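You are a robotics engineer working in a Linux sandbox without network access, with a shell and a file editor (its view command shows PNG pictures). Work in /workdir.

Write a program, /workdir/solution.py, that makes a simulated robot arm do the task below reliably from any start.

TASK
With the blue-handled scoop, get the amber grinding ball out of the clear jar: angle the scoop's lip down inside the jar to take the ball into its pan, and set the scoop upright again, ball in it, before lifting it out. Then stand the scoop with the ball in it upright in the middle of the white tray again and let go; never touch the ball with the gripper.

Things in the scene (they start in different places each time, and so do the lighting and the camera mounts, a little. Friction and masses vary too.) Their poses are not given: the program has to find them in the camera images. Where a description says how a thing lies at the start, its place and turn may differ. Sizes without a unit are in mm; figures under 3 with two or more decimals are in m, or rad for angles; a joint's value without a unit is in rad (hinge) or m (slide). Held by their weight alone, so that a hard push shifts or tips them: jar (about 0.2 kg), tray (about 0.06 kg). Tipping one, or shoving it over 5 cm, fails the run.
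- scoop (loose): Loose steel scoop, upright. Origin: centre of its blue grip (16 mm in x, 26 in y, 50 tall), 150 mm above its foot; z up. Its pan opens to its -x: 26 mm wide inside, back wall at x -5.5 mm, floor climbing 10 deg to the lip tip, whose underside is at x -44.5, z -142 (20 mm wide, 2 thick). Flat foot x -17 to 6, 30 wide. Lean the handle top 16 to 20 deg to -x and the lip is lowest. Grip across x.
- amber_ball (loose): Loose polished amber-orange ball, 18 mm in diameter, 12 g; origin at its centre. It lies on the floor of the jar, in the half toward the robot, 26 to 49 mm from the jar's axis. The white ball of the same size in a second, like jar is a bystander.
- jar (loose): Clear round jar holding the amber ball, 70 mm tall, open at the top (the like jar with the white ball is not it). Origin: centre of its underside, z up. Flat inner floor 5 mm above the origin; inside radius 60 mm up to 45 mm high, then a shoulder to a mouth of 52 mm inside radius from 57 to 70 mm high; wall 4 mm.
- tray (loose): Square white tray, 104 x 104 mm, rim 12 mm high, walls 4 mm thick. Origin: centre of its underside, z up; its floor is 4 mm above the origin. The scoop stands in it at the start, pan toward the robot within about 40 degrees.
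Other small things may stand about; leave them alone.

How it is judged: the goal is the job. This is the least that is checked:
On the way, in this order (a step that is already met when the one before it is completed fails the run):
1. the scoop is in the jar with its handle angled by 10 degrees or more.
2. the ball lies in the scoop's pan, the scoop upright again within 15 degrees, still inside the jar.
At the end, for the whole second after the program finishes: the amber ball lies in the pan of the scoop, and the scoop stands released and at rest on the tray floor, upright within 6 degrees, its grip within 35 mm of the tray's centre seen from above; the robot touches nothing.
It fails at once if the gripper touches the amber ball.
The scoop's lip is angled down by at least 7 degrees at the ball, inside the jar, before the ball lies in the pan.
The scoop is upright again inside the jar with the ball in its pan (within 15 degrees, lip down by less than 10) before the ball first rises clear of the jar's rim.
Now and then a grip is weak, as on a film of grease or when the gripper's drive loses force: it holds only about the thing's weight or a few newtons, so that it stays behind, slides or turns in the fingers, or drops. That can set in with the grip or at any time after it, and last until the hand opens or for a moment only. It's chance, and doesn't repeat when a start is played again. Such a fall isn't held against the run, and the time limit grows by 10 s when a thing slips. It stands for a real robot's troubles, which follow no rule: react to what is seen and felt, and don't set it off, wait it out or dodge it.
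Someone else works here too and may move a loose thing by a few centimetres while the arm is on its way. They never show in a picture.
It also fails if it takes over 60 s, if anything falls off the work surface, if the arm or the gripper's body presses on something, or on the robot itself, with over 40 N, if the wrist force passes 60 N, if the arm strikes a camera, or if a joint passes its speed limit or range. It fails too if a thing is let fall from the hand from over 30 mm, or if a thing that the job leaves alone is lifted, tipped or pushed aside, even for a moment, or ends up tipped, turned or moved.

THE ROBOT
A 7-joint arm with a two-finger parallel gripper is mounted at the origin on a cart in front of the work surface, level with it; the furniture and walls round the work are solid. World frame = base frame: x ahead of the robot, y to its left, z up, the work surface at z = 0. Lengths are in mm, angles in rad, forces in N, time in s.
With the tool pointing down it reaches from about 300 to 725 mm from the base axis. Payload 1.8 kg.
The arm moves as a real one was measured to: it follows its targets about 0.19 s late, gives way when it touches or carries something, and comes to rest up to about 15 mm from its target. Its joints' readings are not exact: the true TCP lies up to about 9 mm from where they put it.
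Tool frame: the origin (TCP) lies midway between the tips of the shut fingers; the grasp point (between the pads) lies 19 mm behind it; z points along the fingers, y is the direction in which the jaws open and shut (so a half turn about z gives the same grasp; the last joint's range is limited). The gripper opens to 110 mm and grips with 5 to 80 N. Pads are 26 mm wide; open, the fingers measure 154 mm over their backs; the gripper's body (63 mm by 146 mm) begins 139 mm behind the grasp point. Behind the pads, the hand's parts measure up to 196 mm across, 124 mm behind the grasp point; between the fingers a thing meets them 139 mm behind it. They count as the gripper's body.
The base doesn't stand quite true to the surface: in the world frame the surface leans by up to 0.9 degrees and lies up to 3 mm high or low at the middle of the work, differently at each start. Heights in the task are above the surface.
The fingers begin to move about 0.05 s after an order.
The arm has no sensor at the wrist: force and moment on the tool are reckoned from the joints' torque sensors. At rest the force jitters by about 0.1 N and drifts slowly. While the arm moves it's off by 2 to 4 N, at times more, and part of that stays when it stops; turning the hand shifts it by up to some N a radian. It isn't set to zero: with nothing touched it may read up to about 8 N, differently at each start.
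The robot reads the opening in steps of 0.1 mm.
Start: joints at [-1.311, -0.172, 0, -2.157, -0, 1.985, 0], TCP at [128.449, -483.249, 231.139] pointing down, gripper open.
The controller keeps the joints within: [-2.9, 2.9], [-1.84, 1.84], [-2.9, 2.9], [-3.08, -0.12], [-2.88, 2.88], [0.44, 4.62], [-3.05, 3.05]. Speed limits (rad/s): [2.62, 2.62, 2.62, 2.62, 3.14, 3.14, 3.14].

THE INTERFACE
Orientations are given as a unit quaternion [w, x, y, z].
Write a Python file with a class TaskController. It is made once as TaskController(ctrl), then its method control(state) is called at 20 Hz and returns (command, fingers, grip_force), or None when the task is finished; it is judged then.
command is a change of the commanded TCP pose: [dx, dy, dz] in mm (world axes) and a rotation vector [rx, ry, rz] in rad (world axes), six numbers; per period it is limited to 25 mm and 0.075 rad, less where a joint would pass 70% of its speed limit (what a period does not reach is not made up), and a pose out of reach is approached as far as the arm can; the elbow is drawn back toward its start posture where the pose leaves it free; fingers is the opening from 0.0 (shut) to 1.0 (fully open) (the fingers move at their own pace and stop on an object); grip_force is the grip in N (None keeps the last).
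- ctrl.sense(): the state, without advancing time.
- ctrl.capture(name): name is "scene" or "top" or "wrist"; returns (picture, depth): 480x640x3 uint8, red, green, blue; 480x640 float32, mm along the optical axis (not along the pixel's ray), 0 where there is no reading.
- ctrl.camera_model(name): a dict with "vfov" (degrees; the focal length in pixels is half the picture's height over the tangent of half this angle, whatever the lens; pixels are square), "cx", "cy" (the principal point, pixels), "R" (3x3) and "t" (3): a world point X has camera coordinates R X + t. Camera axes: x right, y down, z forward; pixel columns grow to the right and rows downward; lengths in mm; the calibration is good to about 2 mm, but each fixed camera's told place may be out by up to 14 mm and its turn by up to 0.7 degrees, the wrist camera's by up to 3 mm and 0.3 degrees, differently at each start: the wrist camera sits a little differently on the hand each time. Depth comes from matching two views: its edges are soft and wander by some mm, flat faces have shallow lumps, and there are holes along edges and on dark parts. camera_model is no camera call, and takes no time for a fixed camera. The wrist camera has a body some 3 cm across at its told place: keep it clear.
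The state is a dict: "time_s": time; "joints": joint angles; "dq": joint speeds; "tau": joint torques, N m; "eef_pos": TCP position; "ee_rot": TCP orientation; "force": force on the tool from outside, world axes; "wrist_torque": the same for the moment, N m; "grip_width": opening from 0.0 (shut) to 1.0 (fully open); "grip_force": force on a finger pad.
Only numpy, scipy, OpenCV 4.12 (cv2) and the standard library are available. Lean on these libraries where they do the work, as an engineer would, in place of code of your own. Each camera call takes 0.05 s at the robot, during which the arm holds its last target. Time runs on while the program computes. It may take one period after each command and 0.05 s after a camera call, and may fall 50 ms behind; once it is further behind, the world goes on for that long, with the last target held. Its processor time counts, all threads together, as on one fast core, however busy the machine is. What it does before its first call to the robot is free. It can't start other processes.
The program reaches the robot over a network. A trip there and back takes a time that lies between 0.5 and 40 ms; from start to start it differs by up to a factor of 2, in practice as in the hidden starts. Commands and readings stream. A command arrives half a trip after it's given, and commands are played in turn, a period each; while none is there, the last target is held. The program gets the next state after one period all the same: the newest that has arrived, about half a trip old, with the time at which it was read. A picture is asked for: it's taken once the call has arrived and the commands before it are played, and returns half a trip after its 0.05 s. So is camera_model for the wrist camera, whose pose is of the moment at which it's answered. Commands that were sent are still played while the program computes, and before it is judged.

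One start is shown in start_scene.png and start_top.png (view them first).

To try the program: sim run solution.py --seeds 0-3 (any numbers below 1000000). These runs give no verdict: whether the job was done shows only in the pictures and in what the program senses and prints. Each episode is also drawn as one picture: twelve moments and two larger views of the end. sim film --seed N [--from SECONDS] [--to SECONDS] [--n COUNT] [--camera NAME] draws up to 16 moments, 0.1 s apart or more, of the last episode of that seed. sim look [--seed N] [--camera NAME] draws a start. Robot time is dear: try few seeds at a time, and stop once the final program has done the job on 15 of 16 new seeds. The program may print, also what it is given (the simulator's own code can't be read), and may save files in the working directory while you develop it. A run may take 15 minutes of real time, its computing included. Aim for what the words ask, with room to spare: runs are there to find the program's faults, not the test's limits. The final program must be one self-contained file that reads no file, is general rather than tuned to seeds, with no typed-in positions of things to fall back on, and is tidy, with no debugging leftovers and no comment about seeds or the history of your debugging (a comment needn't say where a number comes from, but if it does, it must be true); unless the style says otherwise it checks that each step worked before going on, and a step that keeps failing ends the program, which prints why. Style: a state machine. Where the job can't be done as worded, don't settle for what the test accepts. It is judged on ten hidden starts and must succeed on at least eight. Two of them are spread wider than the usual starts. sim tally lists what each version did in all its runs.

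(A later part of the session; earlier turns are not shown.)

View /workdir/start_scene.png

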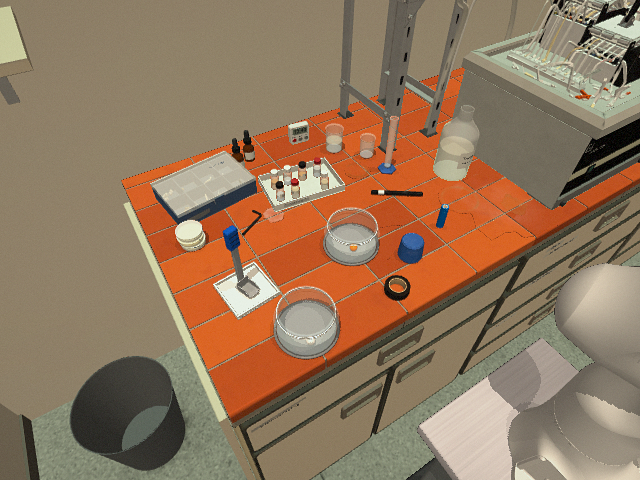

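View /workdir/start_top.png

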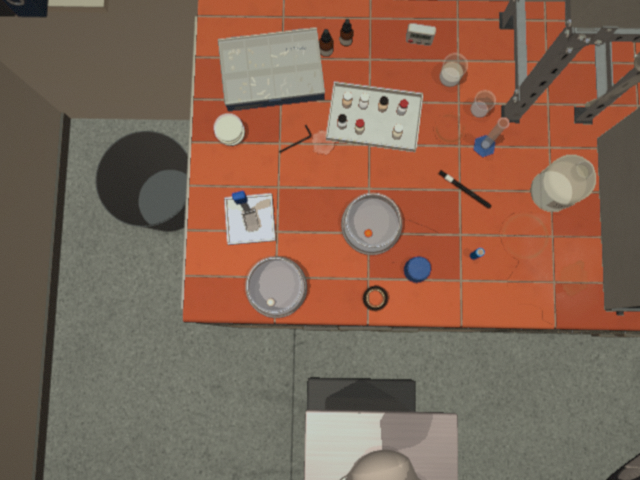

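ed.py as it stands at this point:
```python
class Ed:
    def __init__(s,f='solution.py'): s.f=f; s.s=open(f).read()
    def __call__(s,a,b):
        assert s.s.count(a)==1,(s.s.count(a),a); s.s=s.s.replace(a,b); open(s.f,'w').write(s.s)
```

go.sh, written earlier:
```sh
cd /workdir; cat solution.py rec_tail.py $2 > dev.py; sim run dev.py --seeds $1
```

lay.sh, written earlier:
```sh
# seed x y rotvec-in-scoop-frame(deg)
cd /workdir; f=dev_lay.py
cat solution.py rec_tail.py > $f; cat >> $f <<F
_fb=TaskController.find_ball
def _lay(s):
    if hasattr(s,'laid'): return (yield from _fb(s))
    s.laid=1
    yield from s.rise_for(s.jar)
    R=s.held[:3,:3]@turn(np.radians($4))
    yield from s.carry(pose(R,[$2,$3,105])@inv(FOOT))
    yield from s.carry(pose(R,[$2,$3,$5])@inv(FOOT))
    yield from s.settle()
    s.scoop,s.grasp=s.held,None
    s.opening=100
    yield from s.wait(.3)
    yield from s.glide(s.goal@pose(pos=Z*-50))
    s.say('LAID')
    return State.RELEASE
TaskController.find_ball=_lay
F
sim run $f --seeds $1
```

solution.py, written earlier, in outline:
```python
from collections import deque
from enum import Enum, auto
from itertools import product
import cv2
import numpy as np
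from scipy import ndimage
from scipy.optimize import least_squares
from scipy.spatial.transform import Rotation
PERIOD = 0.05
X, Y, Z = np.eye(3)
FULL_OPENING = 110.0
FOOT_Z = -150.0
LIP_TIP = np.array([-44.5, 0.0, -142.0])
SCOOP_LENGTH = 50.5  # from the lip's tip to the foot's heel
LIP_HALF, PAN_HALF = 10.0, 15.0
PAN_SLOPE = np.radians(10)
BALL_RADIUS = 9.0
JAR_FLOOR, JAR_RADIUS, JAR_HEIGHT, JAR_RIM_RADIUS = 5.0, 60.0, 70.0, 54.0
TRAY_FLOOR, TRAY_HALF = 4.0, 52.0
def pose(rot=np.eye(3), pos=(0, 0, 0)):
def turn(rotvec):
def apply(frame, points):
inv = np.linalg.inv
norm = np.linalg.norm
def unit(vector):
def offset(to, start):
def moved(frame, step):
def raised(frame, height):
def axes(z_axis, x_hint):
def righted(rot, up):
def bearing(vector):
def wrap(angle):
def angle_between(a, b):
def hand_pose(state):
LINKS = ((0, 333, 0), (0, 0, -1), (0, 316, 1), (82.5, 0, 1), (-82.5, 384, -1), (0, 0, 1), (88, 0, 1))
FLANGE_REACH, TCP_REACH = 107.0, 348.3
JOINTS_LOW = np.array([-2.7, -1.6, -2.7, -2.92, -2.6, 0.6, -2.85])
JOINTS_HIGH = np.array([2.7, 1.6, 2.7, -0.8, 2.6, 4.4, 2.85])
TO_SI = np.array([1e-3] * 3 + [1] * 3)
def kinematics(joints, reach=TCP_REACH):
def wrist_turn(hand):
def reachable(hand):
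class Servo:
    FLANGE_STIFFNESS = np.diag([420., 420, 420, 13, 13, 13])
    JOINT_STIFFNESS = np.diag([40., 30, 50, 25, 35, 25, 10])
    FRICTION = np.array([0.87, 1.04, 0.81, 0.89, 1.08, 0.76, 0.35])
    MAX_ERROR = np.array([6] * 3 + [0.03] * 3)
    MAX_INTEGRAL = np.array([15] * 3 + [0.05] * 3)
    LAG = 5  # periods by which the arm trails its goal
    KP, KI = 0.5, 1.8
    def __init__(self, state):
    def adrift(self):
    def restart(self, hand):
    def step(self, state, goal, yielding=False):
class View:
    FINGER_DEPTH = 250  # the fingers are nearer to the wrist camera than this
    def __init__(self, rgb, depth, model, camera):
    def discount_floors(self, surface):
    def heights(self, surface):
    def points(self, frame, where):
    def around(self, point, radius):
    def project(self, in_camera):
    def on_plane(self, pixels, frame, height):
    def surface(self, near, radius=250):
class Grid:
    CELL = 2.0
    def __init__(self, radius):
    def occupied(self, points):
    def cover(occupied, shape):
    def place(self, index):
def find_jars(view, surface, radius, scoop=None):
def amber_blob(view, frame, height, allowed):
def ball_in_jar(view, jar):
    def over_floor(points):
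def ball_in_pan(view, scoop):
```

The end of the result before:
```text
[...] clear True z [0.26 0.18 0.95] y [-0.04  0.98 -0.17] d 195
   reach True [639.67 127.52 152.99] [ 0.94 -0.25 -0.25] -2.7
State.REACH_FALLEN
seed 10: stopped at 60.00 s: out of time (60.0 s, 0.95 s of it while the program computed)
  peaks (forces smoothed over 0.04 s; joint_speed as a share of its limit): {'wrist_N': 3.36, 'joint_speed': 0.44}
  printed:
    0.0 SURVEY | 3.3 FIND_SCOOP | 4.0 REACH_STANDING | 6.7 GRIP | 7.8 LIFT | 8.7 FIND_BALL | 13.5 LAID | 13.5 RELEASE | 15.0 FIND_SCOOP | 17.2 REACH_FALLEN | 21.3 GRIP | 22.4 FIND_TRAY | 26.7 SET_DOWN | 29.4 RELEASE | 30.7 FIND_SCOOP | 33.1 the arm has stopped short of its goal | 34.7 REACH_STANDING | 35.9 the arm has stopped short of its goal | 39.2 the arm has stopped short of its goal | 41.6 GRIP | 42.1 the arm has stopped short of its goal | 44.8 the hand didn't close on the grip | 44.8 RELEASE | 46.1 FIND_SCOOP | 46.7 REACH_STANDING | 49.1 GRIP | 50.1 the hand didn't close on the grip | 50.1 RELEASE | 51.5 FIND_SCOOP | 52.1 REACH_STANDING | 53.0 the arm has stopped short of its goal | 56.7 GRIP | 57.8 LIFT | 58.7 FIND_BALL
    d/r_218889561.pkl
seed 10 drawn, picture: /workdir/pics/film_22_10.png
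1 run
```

```bash
cd /workdir; export OMP_NUM_THREADS=1; python3 -c "
import pickle
from solution import *
np.set_printoptions(precision=2,suppress=True,linewidth=200)
log,pics,msgs=pickle.load(open('d/r_218889561.pkl','rb'))
for l in log[::5]:
    st=l['st']
    if 22<st['time_s']<46:print('%.1f'%st['time_s'],l['tag'][:7],st['joints'],offset(hand_pose(st),l['ref']),offset(l['cmd'],hand_pose(st)))
"
```

```text
22.1 GRIP [-0.5   0.28  0.07 -2.3   0.85  2.43 -2.25] [-0.17  1.45 -0.3   0.    0.   -0.  ] [ 0.14 -3.65  3.07 -0.   -0.01 -0.01]
22.3 GRIP [-0.51  0.28  0.07 -2.3   0.85  2.43 -2.25] [-0.28 -0.22  0.01  0.    0.   -0.  ] [-0.48 -2.39  2.71 -0.   -0.01  0.  ]
22.6 FIND_TR [-0.51  0.28  0.08 -2.3   0.84  2.43 -2.25] [-0.37  0.19  0.17  0.    0.    0.  ] [-11.55   0.2   23.65  -0.     0.02   0.01]
22.9 FIND_TR [-0.52  0.25  0.08 -2.3   0.8   2.41 -2.21] [-2.17 -0.98 -7.4  -0.01  0.01  0.01] [-8.92  1.76 52.77  0.01  0.01 -0.01]
23.1 FIND_TR [-0.52  0.17  0.08 -2.3   0.76  2.35 -2.15] [ 0.15 -0.02 -6.01 -0.    0.    0.01] [-10.72  -1.68  44.02   0.     0.01  -0.01]
23.5 FIND_TR [-0.53  0.09  0.07 -2.3   0.72  2.28 -2.09] [ 0.14 -1.59  7.29 -0.   -0.    0.  ] [-1.28  0.1   0.87 -0.03  0.03  0.  ]
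23.7 FIND_TR [-0.52  0.08  0.07 -2.29  0.68  2.29 -2.06] [-4.11 -2.88 -0.6  -0.    0.01  0.01] [14.03  4.03 20.35 -0.12  0.05  0.02]
24.0 FIND_TR [-0.48  0.08  0.09 -2.25  0.52  2.3  -1.9 ] [-3.01 -3.6  -9.4   0.    0.01  0.01] [15.19 17.46 45.55 -0.19  0.08  0.04]
24.2 FIND_TR [-0.39  0.05  0.14 -2.17  0.25  2.25 -1.63] [ 1.56  3.39 -3.09  0.01 -0.    0.01] [15.26 17.07 38.1  -0.26  0.11  0.05]
24.5 FIND_TR [-0.28  0.06  0.2  -2.02 -0.06  2.08 -1.34] [-10.41   4.8    2.21   0.02   0.01   0.01] [33.18 24.42 29.2  -0.3   0.08  0.05]
24.7 FIND_TR [-0.11  0.17  0.24 -1.82 -0.35  1.87 -1.11] [-13.25  -0.74   0.4    0.01   0.01   0.01] [34.62 39.2  25.88 -0.3   0.05  0.05]
25.0 FIND_TR [ 0.1   0.35  0.24 -1.58 -0.58  1.61 -0.98] [-12.28  -1.9    0.93   0.01   0.01   0.01] [28.95 41.02 16.77 -0.27  0.02  0.04]
25.2 FIND_TR [ 0.31  0.54  0.19 -1.34 -0.75  1.4  -0.94] [-8.05 -2.42 -0.13  0.02  0.01  0.  ] [19.43 30.98 12.1  -0.22 -0.    0.02]
25.5 FIND_TR [ 0.49  0.73  0.09 -1.14 -0.85  1.27 -0.94] [-3.1  -4.56 -3.89  0.   -0.01 -0.01] [ 8.77 17.94 15.9  -0.12  0.02  0.03]
25.7 FIND_TR [ 0.59  0.83  0.02 -1.02 -0.87  1.21 -0.99] [-0.12  0.24 -4.1  -0.    0.    0.01] [-2.55 -0.31  3.54  0.03  0.01 -0.  ]
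26.0 FIND_TR [ 0.6   0.84 -0.02 -1.   -0.84  1.21 -1.  ] [-1.41  0.97 -3.56  0.01  0.   -0.  ] [ 2.48 -5.11 15.11 -0.04 -0.02 -0.  ]
26.4 FIND_TR [ 0.63  0.84 -0.07 -1.   -0.8   1.23 -1.01] [-1.18  2.01 -2.56  0.01 -0.   -0.01] [ 5.62 -1.74 11.6  -0.06  0.01  0.01]
26.6 FIND_TR [ 0.66  0.86 -0.12 -0.98 -0.8   1.22 -1.04] [-0.05 -4.03  5.6  -0.01  0.    0.  ] [  2.78  19.24 -14.95   0.     0.02  -0.02]
26.9 SET_DOW [ 0.68  0.95 -0.15 -0.85 -0.77  1.2  -1.06] [-1.48 -6.28  4.56 -0.    0.   -0.  ] [  1.38  11.35 -22.81   0.03  -0.01  -0.  ]
27.1 SET_DOW [ 0.69  0.99 -0.18 -0.83 -0.73  1.22 -1.05] [ 0.54  2.87 -6.59  0.01  0.    0.  ] [  5.28  -5.42 -18.87  -0.04  -0.03   0.01]
27.4 SET_DOW [ 0.7   1.01 -0.2  -0.86 -0.71  1.26 -1.03] [ 2.68 -0.08  4.79  0.01 -0.    0.  ] [  0.65   0.28 -31.65  -0.02  -0.02   0.01]
27.6 SET_DOW [ 0.71  1.04 -0.22 -0.89 -0.68  1.29 -0.99] [ 1.47 -1.65 -1.26 -0.   -0.    0.  ] [-3.1   6.17 -5.22  0.04 -0.   -0.01]
27.9 SET_DOW [ 0.72  1.04 -0.24 -0.89 -0.66  1.3  -0.99] [-0.11 -0.85  1.82  0.   -0.   -0.  ] [-11.28   3.04  -2.19   0.01   0.01  -0.02]
28.2 SET_DOW [ 0.73  1.04 -0.26 -0.89 -0.65  1.3  -1.  ] [ 1.2   0.17  1.45 -0.   -0.    0.  ] [-2.7  -2.48  8.71 -0.01 -0.03  0.02]
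28.5 SET_DOW [ 0.75  1.02 -0.28 -0.94 -0.65  1.33 -0.98] [ 4.65  2.02 -1.37 -0.01 -0.    0.01] [-4.03 -5.61  2.95  0.   -0.01 -0.  ]
28.7 SET_DOW [ 0.76  1.   -0.29 -0.96 -0.63  1.34 -0.97] [ 0.89 -0.46  1.58  0.   -0.   -0.  ] [ -5.32   3.89 -11.66   0.02   0.    -0.  ]
29.0 SET_DOW [ 0.76  1.   -0.3  -0.97 -0.62  1.34 -0.97] [-0.15 -0.09  1.23  0.   -0.   -0.  ] [ -0.03   4.62 -11.35   0.02  -0.    -0.  ]
29.2 SET_DOW [ 0.77  1.   -0.31 -0.97 -0.62  1.35 -0.97] [-0.61 -0.51  3.69 -0.   -0.   -0.  ] [-4.06 -1.23  9.18 -0.02  0.02  0.01]
29.5 RELEASE [ 0.77  1.   -0.32 -0.97 -0.62  1.35 -0.97] [-0.11 -1.05  1.63 -0.01 -0.   -0.  ] [0.81 0.55 0.2  0.   0.   0.01]
29.7 RELEASE [ 0.78  1.   -0.33 -0.97 -0.61  1.35 -0.97] [-0.73 -0.53  1.34 -0.   -0.   -0.  ] [-3.48  4.85 -7.39  0.03  0.02  0.  ]
30.0 RELEASE [ 0.78  1.   -0.33 -0.97 -0.6   1.35 -0.98] [-2.21  0.48 -1.    0.01  0.   -0.  ] [-3.32 24.78 13.07 -0.01  0.02  0.  ]
30.2 RELEASE [ 0.78  1.05 -0.34 -0.85 -0.59  1.27 -1.02] [-6.53 -6.48  2.05  0.    0.01 -0.01] [ 4.82 38.71 11.23  0.01  0.    0.01]
30.5 RELEASE [ 0.8   1.18 -0.46 -0.6  -0.48  1.17 -1.1 ] [ -5.57 -17.6   -0.18   0.01   0.01  -0.02] [ 3.88 28.1   4.84 -0.01  0.01  0.03]
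30.7 FIND_SC [ 0.84  1.23 -0.58 -0.53 -0.38  1.15 -1.14] [ -6.16 -12.09  -4.67   0.01   0.    -0.  ] [ 5.99 17.01 13.71 -0.01  0.02  0.  ]
31.0 FIND_SC [ 0.85  1.26 -0.7  -0.5  -0.28  1.14 -1.18] [ -5.88 -12.7   -2.17   0.01   0.    -0.  ] [11.77 15.2  10.63  0.05 -0.01  0.01]
31.2 FIND_SC [ 0.79  1.31 -0.68 -0.31 -0.28  1.06 -1.2 ] [-4.97 -4.72  5.36 -0.03 -0.01 -0.  ] [ 4.99  2.88 -4.92  0.23  0.04  0.01]
31.5 FIND_SC [ 0.67  1.32 -0.6  -0.17 -0.22  1.04 -1.23] [ 5.58  0.68 -7.92 -0.03  0.02 -0.01] [-11.31  -8.23  16.42   0.27  -0.01   0.02]
31.7 FIND_SC [ 0.56  1.25 -0.5  -0.12 -0.14  1.05 -1.26] [19.02  4.37  0.64 -0.04  0.04 -0.02] [-25.12 -14.11   5.91   0.29  -0.03   0.04]
32.0 FIND_SC [ 0.44  1.17 -0.4  -0.12 -0.04  1.08 -1.3 ] [35.74 14.93 10.92 -0.03  0.05 -0.01] [-41.78 -23.61  -7.16   0.27  -0.05   0.03]
32.2 FIND_SC [ 0.32  1.12 -0.31 -0.12  0.07  1.11 -1.34] [49.27 17.28 10.8  -0.03  0.07 -0.01] [-55.29 -21.9   -8.56   0.22  -0.07   0.03]
32.5 FIND_SC [ 0.22  1.1  -0.24 -0.12  0.16  1.12 -1.37] [56.72 18.87 13.85 -0.02  0.08  0.  ] [-63.21 -15.76 -15.1    0.12  -0.09  -0.01]
32.7 FIND_SC [ 0.18  1.09 -0.21 -0.12  0.2   1.12 -1.37] [59.94 20.78 16.69 -0.01  0.08 -0.  ] [-67.99 -15.83 -21.61   0.05  -0.1   -0.  ]
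33.0 FIND_SC [ 0.19  1.09 -0.21 -0.12  0.2   1.13 -1.37] [61.2  23.5  17.09 -0.    0.08  0.  ] [-71.99 -21.06 -24.66   0.04  -0.11  -0.01]
33.2 FIND_SC [ 0.19  1.09 -0.21 -0.12  0.2   1.13 -1.37] [ 1.2   0.2   0.21  0.   -0.   -0.  ] [-12.16   3.04  -3.45   0.03   0.01  -0.01]
33.5 FIND_SC [ 0.18  1.09 -0.21 -0.12  0.22  1.13 -1.36] [ 6.4   6.77  1.96  0.02  0.01 -0.01] [-33.1  -11.95  -9.63   0.    -0.02  -0.  ]
33.7 FIND_SC [ 0.18  1.09 -0.21 -0.12  0.23  1.13 -1.36] [25.71 10.63  8.59  0.02  0.03 -0.01] [-55.88 -17.45 -19.5   -0.    -0.06   0.  ]
34.0 FIND_SC [ 0.18  1.08 -0.24 -0.12  0.25  1.13 -1.36] [48.48 14.5  18.71  0.01  0.04 -0.02] [-71.96 -19.07 -28.15   0.01  -0.07   0.01]
34.2 FIND_SC [ 0.17  1.08 -0.25 -0.12  0.26  1.13 -1.36] [63.87 17.03 26.34  0.01  0.06 -0.02] [-75.3  -17.65 -33.16   0.01  -0.07   0.02]
34.5 FIND_SC [ 0.17  1.08 -0.26 -0.12  0.26  1.13 -1.37] [65.91 16.19 27.44  0.01  0.06 -0.02] [-78.32 -19.   -36.45   0.    -0.08   0.03]
34.9 REACH_S [ 0.17  1.08 -0.27 -0.12  0.26  1.14 -1.38] [69.48 13.64 28.16  0.    0.05 -0.01] [-84.16 -17.37 -48.2    0.01  -0.09   0.02]
35.1 REACH_S [ 0.17  1.08 -0.27 -0.12  0.27  1.15 -1.38] [72.39 12.38 35.22  0.01  0.04 -0.01] [-87.43 -13.26 -79.44  -0.    -0.09   0.03]
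35.4 REACH_S [ 0.18  1.11 -0.28 -0.12  0.27  1.19 -1.39] [80.99  9.97 42.99  0.01  0.04 -0.01] [-97.23 -14.35 -70.19  -0.    -0.09   0.03]
35.6 REACH_S [ 0.19  1.15 -0.29 -0.12  0.27  1.22 -1.39] [84.89 12.74 34.3   0.    0.05 -0.01] [-103.42  -21.37  -49.25    0.01   -0.11    0.02]
35.9 REACH_S [ 0.19  1.15 -0.29 -0.12  0.28  1.22 -1.39] [86.54 11.75 34.02 -0.    0.05 -0.01] [-107.77  -23.01  -51.7     0.01   -0.1     0.02]
36.1 REACH_S [ 0.19  1.15 -0.3  -0.12  0.28  1.22 -1.4 ] [ 0.04 -0.02  0.03  0.    0.    0.  ] [-11.15   4.75  -4.2    0.02   0.    -0.01]
36.4 REACH_S [ 0.19  1.15 -0.3  -0.12  0.3   1.22 -1.4 ] [6.42 4.08 2.74 0.02 0.01 0.  ] [-31.21  -3.26 -12.37  -0.    -0.01  -0.02]
36.6 REACH_S [ 0.19  1.15 -0.31 -0.12  0.31  1.22 -1.4 ] [23.71  4.94  9.53  0.02  0.01 -0.  ] [-53.88  -5.67 -23.21  -0.    -0.03  -0.01]
36.9 REACH_S [ 0.19  1.15 -0.34 -0.12  0.33  1.22 -1.4 ] [45.43  7.21 16.37  0.01  0.03 -0.  ] [-75.48  -8.8  -30.27  -0.    -0.05  -0.01]
37.1 REACH_S [ 0.19  1.15 -0.36 -0.12  0.35  1.22 -1.4 ] [66.49 10.51 23.35  0.01  0.04 -0.01] [-91.14 -11.81 -35.42   0.    -0.06  -0.  ]
37.4 REACH_S [ 0.19  1.16 -0.38 -0.12  0.36  1.22 -1.4 ] [81.81 12.85 28.77  0.01  0.05 -0.01] [-96.41 -13.55 -37.41   0.01  -0.07  -0.  ]
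37.6 REACH_S [ 0.2   1.16 -0.39 -0.12  0.37  1.22 -1.4 ] [86.34 12.9  29.95  0.01  0.05 -0.01] [-98.71 -15.32 -39.1    0.01  -0.08   0.  ]
37.9 REACH_S [ 0.2   1.16 -0.39 -0.12  0.37  1.22 -1.4 ] [86.62 11.2  29.76  0.    0.05 -0.  ] [-101.69  -16.27  -42.61    0.01   -0.09    0.  ]
38.2 REACH_S [ 0.2   1.16 -0.4  -0.12  0.38  1.22 -1.41] [86.78  9.45 29.5  -0.    0.05 -0.  ] [-104.56  -16.63  -68.76    0.01   -0.11    0.  ]
38.5 REACH_S [ 0.2   1.18 -0.41 -0.12  0.39  1.24 -1.41] [92.45  9.12 36.91 -0.    0.05 -0.  ] [-110.73  -16.53  -83.68    0.02   -0.11    0.  ]
38.7 REACH_S [ 0.2   1.23 -0.42 -0.12  0.4   1.28 -1.42] [100.12   9.34  34.47  -0.     0.06  -0.  ] [-118.48  -17.21  -57.01    0.02   -0.12    0.  ]
39.0 REACH_S [ 0.2   1.25 -0.42 -0.12  0.4   1.3  -1.42] [101.83   9.33  28.6   -0.01   0.07  -0.  ] [-122.15  -19.31  -45.35    0.02   -0.13   -0.  ]
39.2 REACH_S [ 0.2   1.25 -0.43 -0.12  0.4   1.3  -1.42] [0. 0. 0. 0. 0. 0.] [-0.28  1.38 -0.07  0.   -0.   -0.  ]
39.5 REACH_S [ 0.19  1.25 -0.43 -0.12  0.41  1.3  -1.42] [0.3  0.4  0.12 0.01 0.   0.  ] [-14.1    4.35  -4.     0.02  -0.    -0.01]
39.7 REACH_S [ 0.19  1.25 -0.43 -0.12  0.43  1.3  -1.42] [ 9.06  4.49  2.79  0.02  0.01 -0.  ] [-35.82  -3.26 -10.77  -0.01  -0.02  -0.01]
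40.0 REACH_S [ 0.19  1.25 -0.46 -0.12  0.45  1.3  -1.42] [27.92  4.62  7.8   0.02  0.02 -0.  ] [-59.91  -4.29 -19.22  -0.    -0.04  -0.01]
40.2 REACH_S [ 0.2   1.26 -0.49 -0.12  0.48  1.3  -1.42] [50.46  8.06 11.68  0.01  0.04 -0.  ] [-82.89  -8.82 -23.53   0.    -0.07  -0.01]
40.5 REACH_S [ 0.2   1.26 -0.52 -0.12  0.51  1.3  -1.42] [73.42 11.16 17.05  0.01  0.05 -0.  ] [-101.64  -11.95  -28.02    0.01   -0.08   -0.01]
40.7 REACH_S [ 0.2   1.26 -0.54 -0.12  0.53  1.3  -1.42] [91.79 13.62 21.4   0.01  0.07 -0.  ] [-111.31  -14.24  -30.38    0.01   -0.09   -0.01]
41.0 REACH_S [ 0.21  1.27 -0.56 -0.12  0.54  1.3  -1.42] [100.79  14.69  23.1    0.     0.07  -0.  ] [-113.14  -16.21  -31.27    0.01   -0.1    -0.01]
41.2 REACH_S [ 0.21  1.27 -0.57 -0.12  0.55  1.3  -1.42] [101.19  13.67  22.7    0.     0.07  -0.  ] [-115.96  -17.86  -33.5     0.01   -0.11   -0.01]
41.6 GRIP [ 0.21  1.27 -0.58 -0.12  0.55  1.3  -1.42] [101.33  11.77  21.65  -0.     0.07  -0.  ] [-119.77  -16.85  -35.61    0.01   -0.13    0.01]
41.8 GRIP [ 0.21  1.27 -0.58 -0.12  0.56  1.3  -1.43] [103.54   9.86  21.1   -0.     0.07  -0.01] [-123.43  -19.14  -37.05    0.02   -0.13    0.01]
42.1 GRIP [ 0.21  1.27 -0.59 -0.12  0.57  1.31 -1.44] [104.63   8.73  19.47  -0.     0.07  -0.  ] [-127.22  -20.7   -38.15    0.02   -0.13    0.  ]
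42.3 GRIP [ 0.21  1.28 -0.6  -0.12  0.57  1.31 -1.44] [-0.28  0.13 -1.48  0.    0.    0.  ] [-10.74   4.91   0.03   0.02  -0.    -0.01]
42.6 GRIP [ 0.21  1.28 -0.6  -0.12  0.59  1.31 -1.44] [ 5.51  5.23 -0.92  0.02  0.01  0.  ] [-29.95  -4.48  -2.07  -0.    -0.02  -0.01]
42.8 GRIP [ 0.21  1.28 -0.63 -0.12  0.61  1.31 -1.44] [22.81  4.36  2.86  0.01  0.02 -0.  ] [-53.87  -4.19  -8.94  -0.    -0.04  -0.01]
43.1 GRIP [ 0.21  1.28 -0.66 -0.12  0.64  1.31 -1.44] [45.34  7.39  7.74  0.01  0.03 -0.  ] [-78.21  -8.58 -16.06   0.    -0.06  -0.01]
43.3 GRIP [ 0.22  1.28 -0.7  -0.12  0.68  1.31 -1.44] [68.78 11.03 11.48  0.01  0.04  0.  ] [-99.07 -12.41 -19.72   0.01  -0.07  -0.01]
43.6 GRIP [ 0.22  1.28 -0.73 -0.12  0.7   1.31 -1.44] [89.43 13.87 15.5   0.    0.06  0.  ] [-112.9   -15.22  -22.96    0.01   -0.08   -0.01]
43.8 GRIP [ 0.22  1.28 -0.75 -0.12  0.72  1.31 -1.44] [102.64  15.64  18.23   0.     0.06   0.  ] [-116.7   -17.28  -24.92    0.01   -0.09   -0.01]
44.1 GRIP [ 0.22  1.28 -0.76 -0.12  0.73  1.31 -1.44] [105.17  15.38  18.35   0.     0.07  -0.  ] [-119.34  -19.36  -27.15    0.01   -0.1    -0.01]
44.3 GRIP [ 0.22  1.28 -0.77 -0.12  0.74  1.31 -1.44] [105.3   13.96  17.52  -0.     0.07  -0.  ] [-122.18  -20.63  -29.05    0.02   -0.11   -0.01]
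44.6 GRIP [ 0.22  1.28 -0.78 -0.12  0.75  1.31 -1.44] [105.38  12.66  16.57  -0.     0.07  -0.  ] [-124.98  -22.04  -30.82    0.02   -0.12   -0.  ]
44.8 RELEASE [ 0.22  1.29 -0.79 -0.12  0.75  1.31 -1.44] [105.36  11.66  15.45  -0.01   0.07  -0.  ] [-127.67  -23.73  -32.42    0.03   -0.12   -0.  ]
45.1 RELEASE [ 0.22  1.29 -0.79 -0.12  0.76  1.31 -1.44] [105.23   9.65  13.36  -0.     0.07  -0.  ] [-128.38  -22.25  -32.93    0.03   -0.13    0.  ]
45.3 RELEASE [ 0.22  1.29 -0.79 -0.12  0.76  1.31 -1.45] [105.4    8.49  11.41  -0.     0.07  -0.  ] [-129.6   -23.01   -6.5     0.02   -0.13   -0.  ]
45.6 RELEASE [ 0.23  1.27 -0.81 -0.16  0.76  1.32 -1.47] [110.31   4.4    0.57  -0.01   0.06   0.  ] [-136.98  -13.51   20.11    0.04   -0.1    -0.02]
45.8 RELEASE [ 0.31  1.14 -0.79 -0.34  0.7   1.36 -1.51] [114.57   6.37   4.18  -0.     0.04  -0.01] [-135.55  -21.47   -8.65    0.01   -0.1     0.  ]
```

```bash
cd /workdir; export OMP_NUM_THREADS=1; python3 - <<'E'
from ed import Ed
r=Ed()
r("2.7, -0.8, 2.6","2.7, -0.83, 2.6")
r('''class Servo:''','''def within_reach(hand, limit):
    """The pose, drawn in if need be until the wrist is no further than a limit from the shoulder."""
    axis = hand[:3, 2]
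    span = hand[:3, 3] - TCP_REACH * axis - Z * LINKS[0][1]
    span = span - LINKS[6][0] * unit(span - axis * (span @ axis))
    return pose(pos=-unit(span) * max(norm(span) - limit, 0)) @ hand


class Servo:''')
r('''    KP, KI = 0.5, 1.8
''','''    KP, KI = 0.5, 1.8
    # The arm is straight at 719 mm from shoulder to wrist; there the elbow can flip over and stick.
    GOAL_REACH, COMMAND_REACH = 710.0, 714.0
''')
r('''        self.goals.append(goal)
''','''        goal = within_reach(goal, self.GOAL_REACH)
        self.goals.append(goal)
''')
r('''        step = offset(moved(goal, self.KP * error + self.integral + against_friction), self.command)
''','''        command = moved(goal, self.KP * error + self.integral + against_friction)
        step = offset(within_reach(command, self.COMMAND_REACH), self.command)
''')
r('''def hand_clear(''','''def over_tray(tray, scoop, grasp):
    """The foot's pose at the tray's origin, turned no more than the arm needs to put it there."""
    swing = wrap(bearing(tray[:3, 3]) - bearing(scoop[:3, 3]))
    places = [pose(righted(turn(Z * (swing + extra)) @ scoop[:3, :3], tray[:3, 2]), tray[:3, 3])
              for extra in sorted(np.radians(np.arange(-180, 180, 30)), key=abs)]
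    for place in places:
        hand = place @ inv(FOOT) @ grasp
        if all(map(reachable, (raised(hand, 100), hand, hand @ pose(pos=Z * -HOVER)))):
            return place
    return places[0]


def hand_clear(''')
r('''    """A grasp on a fallen scoop that is clear and in reach, both there and at its pose afterwards; or None."""
''','''    """A grasp on a fallen scoop that is clear and in reach, or None.

    It must be so too at the pose in which the scoop is then stood, which `afterwards` gives for a grasp.
    """
    def possible(hand, grasp):
        return hand_clear(hand, pickup_opening(grasp), surface, obstacles) and reachable(hand)

''')
r('''        hands = (scoop @ grasp, scoop @ grasp @ pose(pos=Z * -HOVER), afterwards @ grasp)
        if all(hand_clear(hand, pickup_opening(grasp), surface, obstacles) and reachable(hand) for hand in hands):
''','''        if (possible(scoop @ grasp, grasp) and possible(scoop @ grasp @ pose(pos=Z * -HOVER), grasp)
                and possible(afterwards(grasp) @ grasp, grasp)):
''')
r('''        if self.in_jar(self.scoop):
            afterwards = centred_in_jar(self.jar, self.scoop, OVER_BALL)
        else:
            afterwards = self.facing_tray(self.scoop) @ inv(FOOT)
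''','''
        def afterwards(grasp):
            if self.in_jar(self.scoop):
                return centred_in_jar(self.jar, self.scoop, OVER_BALL)
            return over_tray(self.tray, self.scoop, grasp) @ inv(FOOT)

''')
a=r.s.index('    def facing_tray');b=r.s.index('    def find_tray(self)')
r(r.s[a:b],'')
r("place = self.facing_tray(self.held)","place = over_tray(self.tray, self.held, self.grasp)")
E
python3 -c "
import pickle
from solution import *
log,pics,msgs=pickle.load(open('d/r_218889561.pkl','rb'))
for l in log[::5]:
    q=l['st']['joints']
    if 25<l['st']['time_s']<31:
        H=hand_pose(l['st']);print('%.2f true %.1f est %.1f'%(q[3],np.sqrt(326.6**2+392.8**2+2*326.6*392.8*np.cos(q[3]+.467)),600+norm((within_reach(H,600)-H)[:3,3])))
" | awk 'NR%3==0'; bash lay.sh 10 600 40 "[48,0,0]" 22
```

```text
-1.02 true 692.6 est 686.8
-0.98 true 696.4 est 691.7
-0.86 true 705.8 est 702.9
-0.89 true 703.5 est 700.8
-0.97 true 697.1 est 694.2
-0.97 true 696.8 est 694.0
-0.60 true 717.8 est 717.0
seed 10: stopped at 60.00 s: out of time (60.0 s, 0.86 s of it while the program computed)
  peaks (forces smoothed over 0.04 s; joint_speed as a share of its limit): {'wrist_N': 5.68, 'joint_speed': 0.45}
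  printed:
    0.0 SURVEY | 3.4 FIND_SCOOP | 4.0 REACH_STANDING | 6.6 GRIP | 7.8 LIFT | 8.6 FIND_BALL | 13.5 LAID | 13.5 RELEASE | 14.9 FIND_SCOOP | 17.1 REACH_FALLEN | 21.4 GRIP | 22.2 the pads hardly press | 22.4 GRIP | 23.2 FIND_TRAY | 27.5 SET_DOWN | 30.7 RELEASE | 32.0 FIND_SCOOP | 34.4 REACH_STANDING | 37.2 GRIP | 38.2 the pads hardly press | 38.4 GRIP | 39.2 LIFT | 40.1 FIND_BALL | 45.6 ENTER_JAR | 47.6 ANGLE_LIP | 49.4 [R 544 ball r 24 dir -23 side 0.0 start 8.7 end 57.1] | 50.9 SWEEP | 53.9 SET_UPRIGHT | 56.3 CENTRE_IN_JAR | 57.5 FIND_TRAY
    d/r_219063166.pkl
seed 10 drawn, picture: /workdir/pics/film_23_10.png
1 run
```

```bash
cd /workdir; export OMP_NUM_THREADS=1; mkdir -p old; mv d/r_*.pkl old/; bash go.sh 20-27 | grep -v drawn
cat > ends.py <<'E'
import sys,glob,cv2,numpy as np,re,os
T=[]
for s in sys.argv[1:]:
    f=max(glob.glob(f'pics/film_*_{s}.png'),key=os.path.getmtime);im=cv2.imread(f)
    c=cv2.resize(im[675+90:675+330,130:450],None,fx=1.4,fy=1.4,interpolation=cv2.INTER_CUBIC).copy();cv2.putText(c,s,(5,25),0,.9,(0,255,0),2);T.append(c)
while len(T)%4:T.append(T[0]*0)
cv2.imwrite('m.png',np.vstack([np.hstack(T[i:i+4]) for i in range(0,len(T),4)]))
E
python3 ends.py 20 21 22 23 24 25 26 27
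```

View /workdir/m.png

```text
seed 20: ran (34.63 s, 0.72 s of it while the program computed)
  peaks (forces smoothed over 0.04 s; joint_speed as a share of its limit): {'wrist_N': 2.96, 'joint_speed': 0.35}
  printed:
    0.0 SURVEY | 3.8 FIND_SCOOP | 4.4 REACH_STANDING | 7.2 GRIP | 8.3 LIFT | 9.1 FIND_BALL | 13.2 ENTER_JAR | 15.2 ANGLE_LIP | 17.0 [R 561 ball r 39 dir 52 side -0.0 start 12.0 end 57.1] | 18.6 SWEEP | 21.5 SET_UPRIGHT | 23.9 CENTRE_IN_JAR | 25.1 FIND_TRAY | 29.0 SET_DOWN | 31.6 RELEASE | 32.8 FIND_SCOOP | 33.2 DONE
    d/r_219164974.pkl
seed 21: ran (35.26 s, 0.57 s of it while the program computed)
  peaks (forces smoothed over 0.04 s; joint_speed as a share of its limit): {'wrist_N': 2.59, 'joint_speed': 0.43}
  printed:
    0.0 SURVEY | 5.2 FIND_SCOOP | 5.7 REACH_STANDING | 8.5 GRIP | 9.6 LIFT | 10.4 FIND_BALL | 13.8 ENTER_JAR | 15.8 ANGLE_LIP | 17.6 [R 527 ball r 32 dir -71 side -0.0 start 12.0 end 57.1] | 19.3 SWEEP | 22.2 SET_UPRIGHT | 24.6 CENTRE_IN_JAR | 25.8 FIND_TRAY | 29.6 SET_DOWN | 32.1 RELEASE | 33.4 FIND_SCOOP | 33.8 DONE
    d/r_219161944.pkl
seed 22: ran (35.27 s, 0.41 s of it while the program computed)
  peaks (forces smoothed over 0.04 s; joint_speed as a share of its limit): {'wrist_N': 2.66, 'joint_speed': 0.39}
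  printed:
    0.0 SURVEY | 3.3 FIND_SCOOP | 3.9 REACH_STANDING | 6.7 GRIP | 7.8 LIFT | 8.6 FIND_BALL | 13.4 ENTER_JAR | 15.4 ANGLE_LIP | 17.2 [R 542 ball r 11 dir 144 side -0.0 start -4.1 end 57.1] | 18.8 SWEEP | 22.4 SET_UPRIGHT | 24.7 CENTRE_IN_JAR | 25.9 FIND_TRAY | 29.5 SET_DOWN | 32.2 RELEASE | 33.4 FIND_SCOOP | 33.8 DONE
    d/r_219184710.pkl
seed 23: ran (34.13 s, 0.38 s of it while the program computed)
  peaks (forces smoothed over 0.04 s; joint_speed as a share of its limit): {'wrist_N': 3.05, 'joint_speed': 0.44}
  printed:
    0.0 SURVEY | 3.1 FIND_SCOOP | 3.7 REACH_STANDING | 6.3 GRIP | 7.5 LIFT | 8.3 FIND_BALL | 13.1 ENTER_JAR | 15.2 ANGLE_LIP | 16.9 [R 647 ball r 28 dir -160 side 0.0 start 12.0 end 57.1] | 18.5 SWEEP | 21.4 SET_UPRIGHT | 23.8 CENTRE_IN_JAR | 25.0 FIND_TRAY | 28.5 SET_DOWN | 30.9 RELEASE | 32.0 FIND_SCOOP | 32.6 DONE
    d/r_219170616.pkl
seed 24: ran (34.38 s, 0.51 s of it while the program computed)
  peaks (forces smoothed over 0.04 s; joint_speed as a share of its limit): {'wrist_N': 2.91, 'joint_speed': 0.44}
  printed:
    0.0 SURVEY | 3.3 FIND_SCOOP | 4.0 REACH_STANDING | 6.7 GRIP | 7.8 LIFT | 8.7 FIND_BALL | 12.9 ENTER_JAR | 15.0 ANGLE_LIP | 16.7 [R 493 ball r 38 dir -90 side -0.0 start 12.0 end 57.1] | 18.4 SWEEP | 21.3 SET_UPRIGHT | 23.8 CENTRE_IN_JAR | 24.8 FIND_TRAY | 28.6 SET_DOWN | 31.3 RELEASE | 32.5 FIND_SCOOP | 32.9 DONE
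    d/r_219256081.pkl
seed 25: ran (32.41 s, 0.39 s of it while the program computed)
  peaks (forces smoothed over 0.04 s; joint_speed as a share of its limit): {'wrist_N': 2.77, 'joint_speed': 0.25}
  printed:
    0.0 SURVEY | 3.3 FIND_SCOOP | 3.9 REACH_STANDING | 6.4 GRIP | 7.6 LIFT | 8.4 FIND_BALL | 11.1 ENTER_JAR | 13.1 ANGLE_LIP | 14.8 [R 496 ball r 24 dir -161 side -0.0 start 9.1 end 57.1] | 16.5 SWEEP | 19.5 SET_UPRIGHT | 21.9 CENTRE_IN_JAR | 22.9 FIND_TRAY | 26.8 SET_DOWN | 29.4 RELEASE | 30.7 FIND_SCOOP | 31.0 DONE
    d/r_219254579.pkl
seed 26: ran (33.47 s, 0.38 s of it while the program computed)
  peaks (forces smoothed over 0.04 s; joint_speed as a share of its limit): {'wrist_N': 2.38, 'joint_speed': 0.33}
  printed:
    0.0 SURVEY | 3.0 FIND_SCOOP | 3.6 REACH_STANDING | 6.2 GRIP | 7.3 LIFT | 8.2 FIND_BALL | 11.7 ENTER_JAR | 13.9 ANGLE_LIP | 15.6 [R 685 ball r 23 dir 89 side 0.0 start 7.7 end 57.1] | 17.2 SWEEP | 20.3 SET_UPRIGHT | 22.7 CENTRE_IN_JAR | 23.9 FIND_TRAY | 27.9 SET_DOWN | 30.4 RELEASE | 31.7 FIND_SCOOP | 32.0 DONE
    d/r_219267012.pkl
seed 27: ran (34.27 s, 0.46 s of it while the program computed)
  peaks (forces smoothed over 0.04 s; joint_speed as a share of its limit): {'wrist_N': 2.58, 'joint_speed': 0.27}
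  printed:
    0.0 SURVEY | 3.3 FIND_SCOOP | 4.0 REACH_STANDING | 6.6 GRIP | 7.6 the pads hardly press | 7.8 GRIP | 8.6 the pads hardly press | 8.8 GRIP | 9.6 LIFT | 10.4 FIND_BALL | 13.0 ENTER_JAR | 15.0 ANGLE_LIP | 16.7 [R 466 ball r 17 dir -123 side 0.0 start 2.0 end 57.1] | 18.2 SWEEP | 21.5 SET_UPRIGHT | 23.9 CENTRE_IN_JAR | 24.9 FIND_TRAY | 28.6 SET_DOWN | 31.2 RELEASE | 32.4 FIND_SCOOP | 32.8 DONE
    d/r_219271796.pkl
8 run
```

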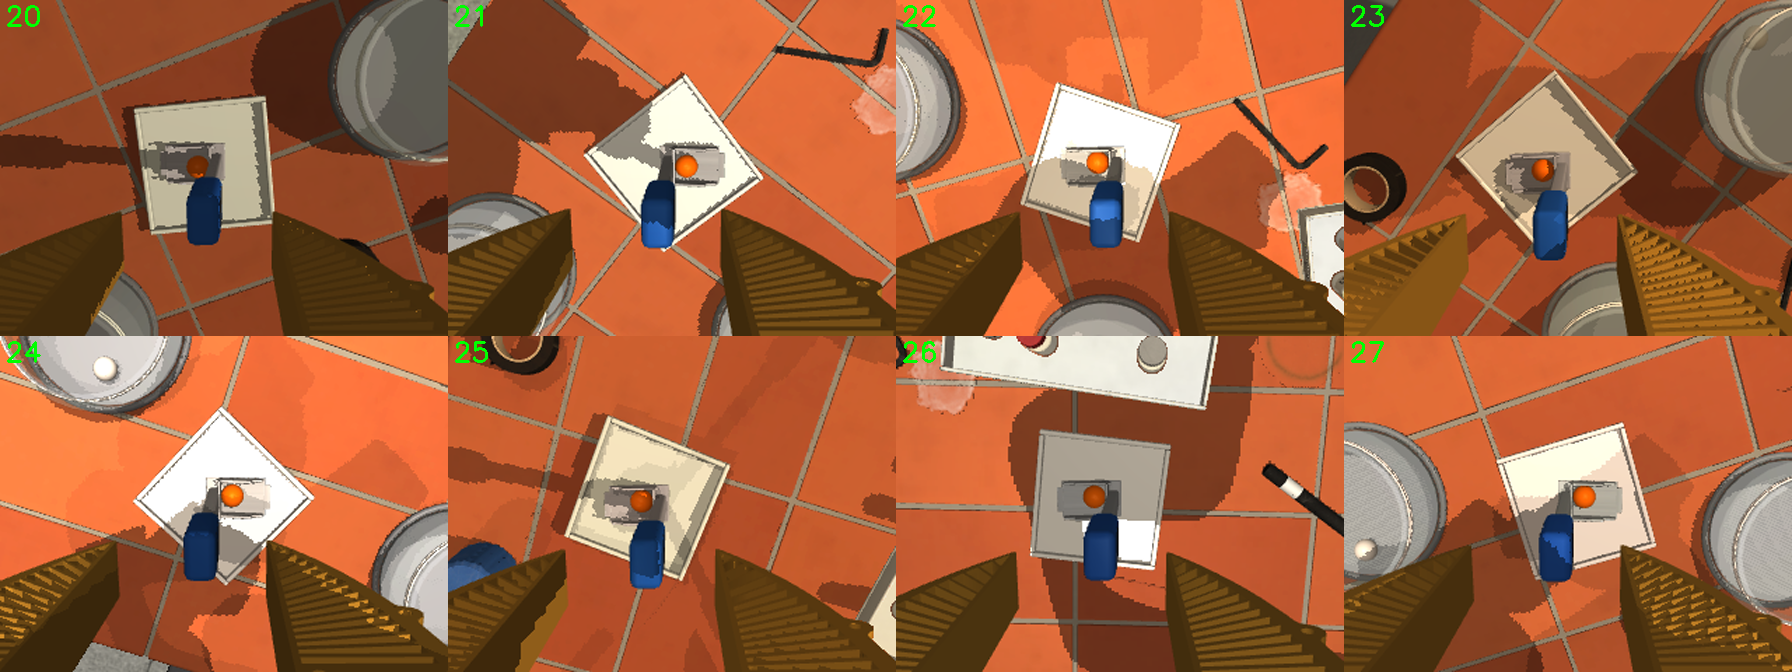

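```bash
cd /workdir; export OMP_NUM_THREADS=1; cat > cov.py <<'E'
from solution import *
for R in (400,430,460,600,620,640,660,690,720):
  for r in (3,12,25,38,50):
    o=[]
    for d in (0,15,30,45,60,90,135,180):
        J=pose(pos=(R,0,5));b=np.array([r*np.cos(np.radians(d)),r*np.sin(np.radians(d)),14])
        ks=[plan_stroke(J,b,g) for g in GRASPS];ks=[k for k in ks if k is not None]
        k=min(ks,key=lambda k:abs(k.side)) if ks else None
        o.append('   none ' if k is None else '%3.0f/%3.0f '%(abs(k.side),k.gap))
    print(R,'%2d'%r,*o)
E
python3 cov.py
(for s in $(seq 100 179); do echo $s; done) | xargs -P 1 -I{} sh -c 'echo {} $(sim look --seed {} --camera top | cut -d" " -f2)' > l.txt; tail -2 l.txt
```

```text
400  3   0/ -1    0/ -1    0/ -1    0/ -1    0/ -1    0/ -1    0/ -1    2/ -3 
400 12   0/  6    0/  6    0/  6    0/  6    0/  6    0/  6    0/  6    9/  1 
400 25   0/  6    0/  6    0/  6    0/  6    0/  6    0/  6    0/  6   20/  1 
400 38   0/ 17    0/ 17    0/ 17    0/ 17    0/ 17    0/ 17    0/ 17   31/ -2 
400 50   0/ 29    0/ 29    0/ 29    0/ 29    0/ 29    0/ 29    0/ 29     none 
430  3   0/ -1    0/ -1    0/ -1    0/ -1    0/ -1    0/ -1    0/ -1    2/ -2 
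430 12   0/  6    0/  6    0/  6    0/  6    0/  6    0/  6    0/  6    7/  3 
430 25   0/  6    0/  6    0/  6    0/  6    0/  6    0/  6    0/  6   17/  6 
430 38   0/ 17    0/ 17    0/ 17    0/ 17    0/ 17    0/ 17    0/ 17   25/  6 
430 50   0/ 29    0/ 29    0/ 29    0/ 29    0/ 29    0/ 29    0/ 29     none 
460  3   0/ -1    0/ -1    0/ -1    0/ -1    0/ -1    0/ -1    0/ -1    1/ -1 
460 12   0/  6    0/  6    0/  6    0/  6    0/  6    0/  6    0/  6    5/  5 
460 25   0/  6    0/  6    0/  6    0/  6    0/  6    0/  6    0/  6   10/  6 
460 38   0/ 17    0/ 17    0/ 17    0/ 17    0/ 17    0/ 17    0/ 17   15/  7 
460 50   0/ 29    0/ 29    0/ 29    0/ 29    0/ 29    0/ 29    0/ 29   20/ 15 
600  3   0/ -1    0/ -1    0/ -1    0/ -1    0/ -1    0/ -1    0/ -1    0/ -1 
600 12   0/  6    0/  6    0/  6    0/  6    0/  6    0/  6    0/  6    0/  6 
600 25   0/  6    0/  6    0/  6    0/  6    0/  6    0/  6    0/  6    0/  6 
600 38   0/ 17    0/ 17    0/ 17    0/ 17    0/ 17    0/ 17    0/ 17    0/ 17 
600 50   0/ 29    0/ 29    0/ 29    0/ 29    0/ 29    0/ 29    0/ 29    0/ 29 
620  3   1/ -2    0/ -1    0/ -1    0/ -1    0/ -1    0/ -1    0/ -1    0/ -1 
620 12   5/  5    1/  6    0/  6    0/  6    0/  6    0/  6    0/  6    0/  6 
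620 25  10/  6    3/  6    0/  6    0/  6    0/  6    0/  6    0/  6    0/  6 
620 38  15/  7    4/ 16    0/ 17    0/ 17    0/ 17    0/ 17    0/ 17    0/ 17 
620 50  20/ 15    5/ 27    0/ 29    0/ 29    0/ 29    0/ 29    0/ 29    0/ 29 
640  3   2/ -2    1/ -2    1/ -1    0/ -1    0/ -1    0/ -1    0/ -1    0/ -1 
640 12   8/  2    5/  5    2/  6    0/  6    0/  6    0/  6    0/  6    0/  6 
640 25  17/  6   13/  6    5/  6    0/  6    0/  6    0/  6    0/  6    0/  6 
640 38  25/  6   19/  6    8/ 13    0/ 17    0/ 17    0/ 17    0/ 17    0/ 17 
640 50    none   25/  8   10/ 24    0/ 29    0/ 29    0/ 29    0/ 29    0/ 29 
660  3   2/ -3    2/ -2    1/ -2    0/ -1    0/ -1    0/ -1    0/ -1    0/ -1 
660 12  10/ -1    7/  3    5/  5    1/  6    0/  6    0/  6    0/  6    0/  6 
660 25  20/  1   17/  6   10/  6    3/  6    0/  6    0/  6    0/  6    0/  6 
660 38  31/ -2   25/  6   15/  7    4/ 16    0/ 17    0/ 17    0/ 17    0/ 17 
660 50    none     none   20/ 15    5/ 27    0/ 29    0/ 29    0/ 29    0/ 29 
690  3    none    2/ -3    2/ -2    1/ -1    0/ -1    0/ -1    0/ -1    0/ -1 
690 12    none   10/ -1    7/  3    5/  5    1/  6    0/  6    0/  6    0/  6 
690 25    none   20/  1   17/  6   10/  6    3/  6    0/  6    0/  6    0/  6 
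690 38    none     none   25/  6   15/  7    4/ 16    0/ 17    0/ 17    0/ 17 
690 50    none     none     none   20/ 15    5/ 27    0/ 29    0/ 29    0/ 29 
720  3    none     none    2/ -3    1/ -2    1/ -1    0/ -1    0/ -1    0/ -1 
720 12    none     none    9/  1    7/  3    4/  6    0/  6    0/  6    0/  6 
720 25    none     none   20/  1   15/  6    8/  6    0/  6    0/  6    0/  6 
720 38    none     none   31/ -2   22/  6   12/ 11    0/ 17    0/ 17    0/ 17 
720 50    none     none     none     none   20/ 15    0/ 29    0/ 29    0/ 29 
178 /workdir/pics/look_98.png
179 /workdir/pics/look_99.png
```

```bash
cd /workdir; export OMP_NUM_THREADS=1; cat > scan.py <<'E'
import cv2,numpy as np
out=[]
for l in open('l.txt'):
    s,f=l.split();im=cv2.imread(f);h=cv2.cvtColor(im,cv2.COLOR_BGR2HSV)
    org=((h[...,0]<20)&(h[...,1]>120)).astype(np.uint8)
    n,lab,st,c=cv2.connectedComponentsWithStats(cv2.morphologyEx(org,cv2.MORPH_CLOSE,np.ones((3,3),np.uint8)))
    big=1+st[1:,4].argmax();T=lab==big
    yb=np.median([np.nonzero(T[:,u])[0].max() for u in range(230,420,5) if T[:,u].any()]);xl=np.median([np.nonzero(T[v])[0].min() for v in range(170,300,5) if T[v].any()])
    dt=cv2.distanceTransform((~T).astype(np.uint8),cv2.DIST_L2,5)
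    best=None
    for i in range(1,n):
        if 20<st[i,4]<110 and 170<c[i,0]<470 and 140<c[i,1]<yb:
            u,v=c[i].astype(int);w=dt[v-24:v+25,u-24:u+25].copy()
            if w.max()>25 and w.max()<36:
                k=np.argwhere(w>w.max()-1).mean(0);best=(u-24+k[1],v-24+k[0],c[i])
    if best is None:print(s,'?');continue
    u,v,b=best;P=np.array([345+(yb-v)*2.08,440-(u-xl)*2.08]);d=np.array([v-b[1],u-b[0]])*2.08
    out.append((int(s),np.hypot(*P),np.hypot(*d),np.degrees((np.arctan2(d[1],d[0])-np.arctan2(P[1],P[0])+np.pi)%(2*np.pi)-np.pi),*P))
o=np.array(out);np.set_printoptions(precision=0,suppress=True)
print(np.percentile(o[:,1],[0,5,25,50,75,95,100]),np.percentile(o[:,2],[0,5,25,50,75,95,100]),np.histogram(abs(o[:,3]),[0,45,90,135,180])[0])
print(o[((o[:,1]>600)&(abs(o[:,3])<55))|(o[:,2]<10)|((o[:,1]<480)&(abs(o[:,3])>140))|(o[:,1]>700)|(o[:,2]>46)])
E
python3 scan.py
```

```text
151 ?
[477. 490. 530. 590. 652. 714. 726.] [ 3.  6. 15. 25. 32. 38. 40.] [16 28 15 20]
[[ 100.  513.    5.   86.  473.  199.]
 [ 102.  658.   30.  -30.  618.  225.]
 [ 105.  706.   28.  154.  616.  344.]
 [ 114.  646.    3.   35.  586.  271.]
 [ 121.  618.    8. -173.  617.   23.]
 [ 122.  530.    5. -111.  447.  285.]
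 [ 125.  713.   10.   21.  635.  325.]
 [ 129.  704.   30. -156.  612.  348.]
 [ 135.  721.   13.   48.  626.  357.]
 [ 141.  726.   31. -176.  631.  358.]
 [ 143.  683.   33.  -46.  600.  326.]
 [ 148.  679.   33.  -45.  569.  371.]
 [ 149.  712.   17. -104.  635.  323.]
 [ 152.  487.    8.   27.  465.  145.]
 [ 156.  695.   21.  -53.  599.  352.]
 [ 158.  720.   25. -132.  618.  370.]
 [ 162.  660.   34.  -41.  602.  272.]
 [ 163.  705.    7.  -57.  614.  347.]
 [ 165.  657.   15.   15.  626.  199.]
 [ 166.  635.    5.  102.  633.   59.]
 [ 168.  664.   12.   28.  607.  270.]
 [ 173.  715.   33. -139.  610.  372.]]
```

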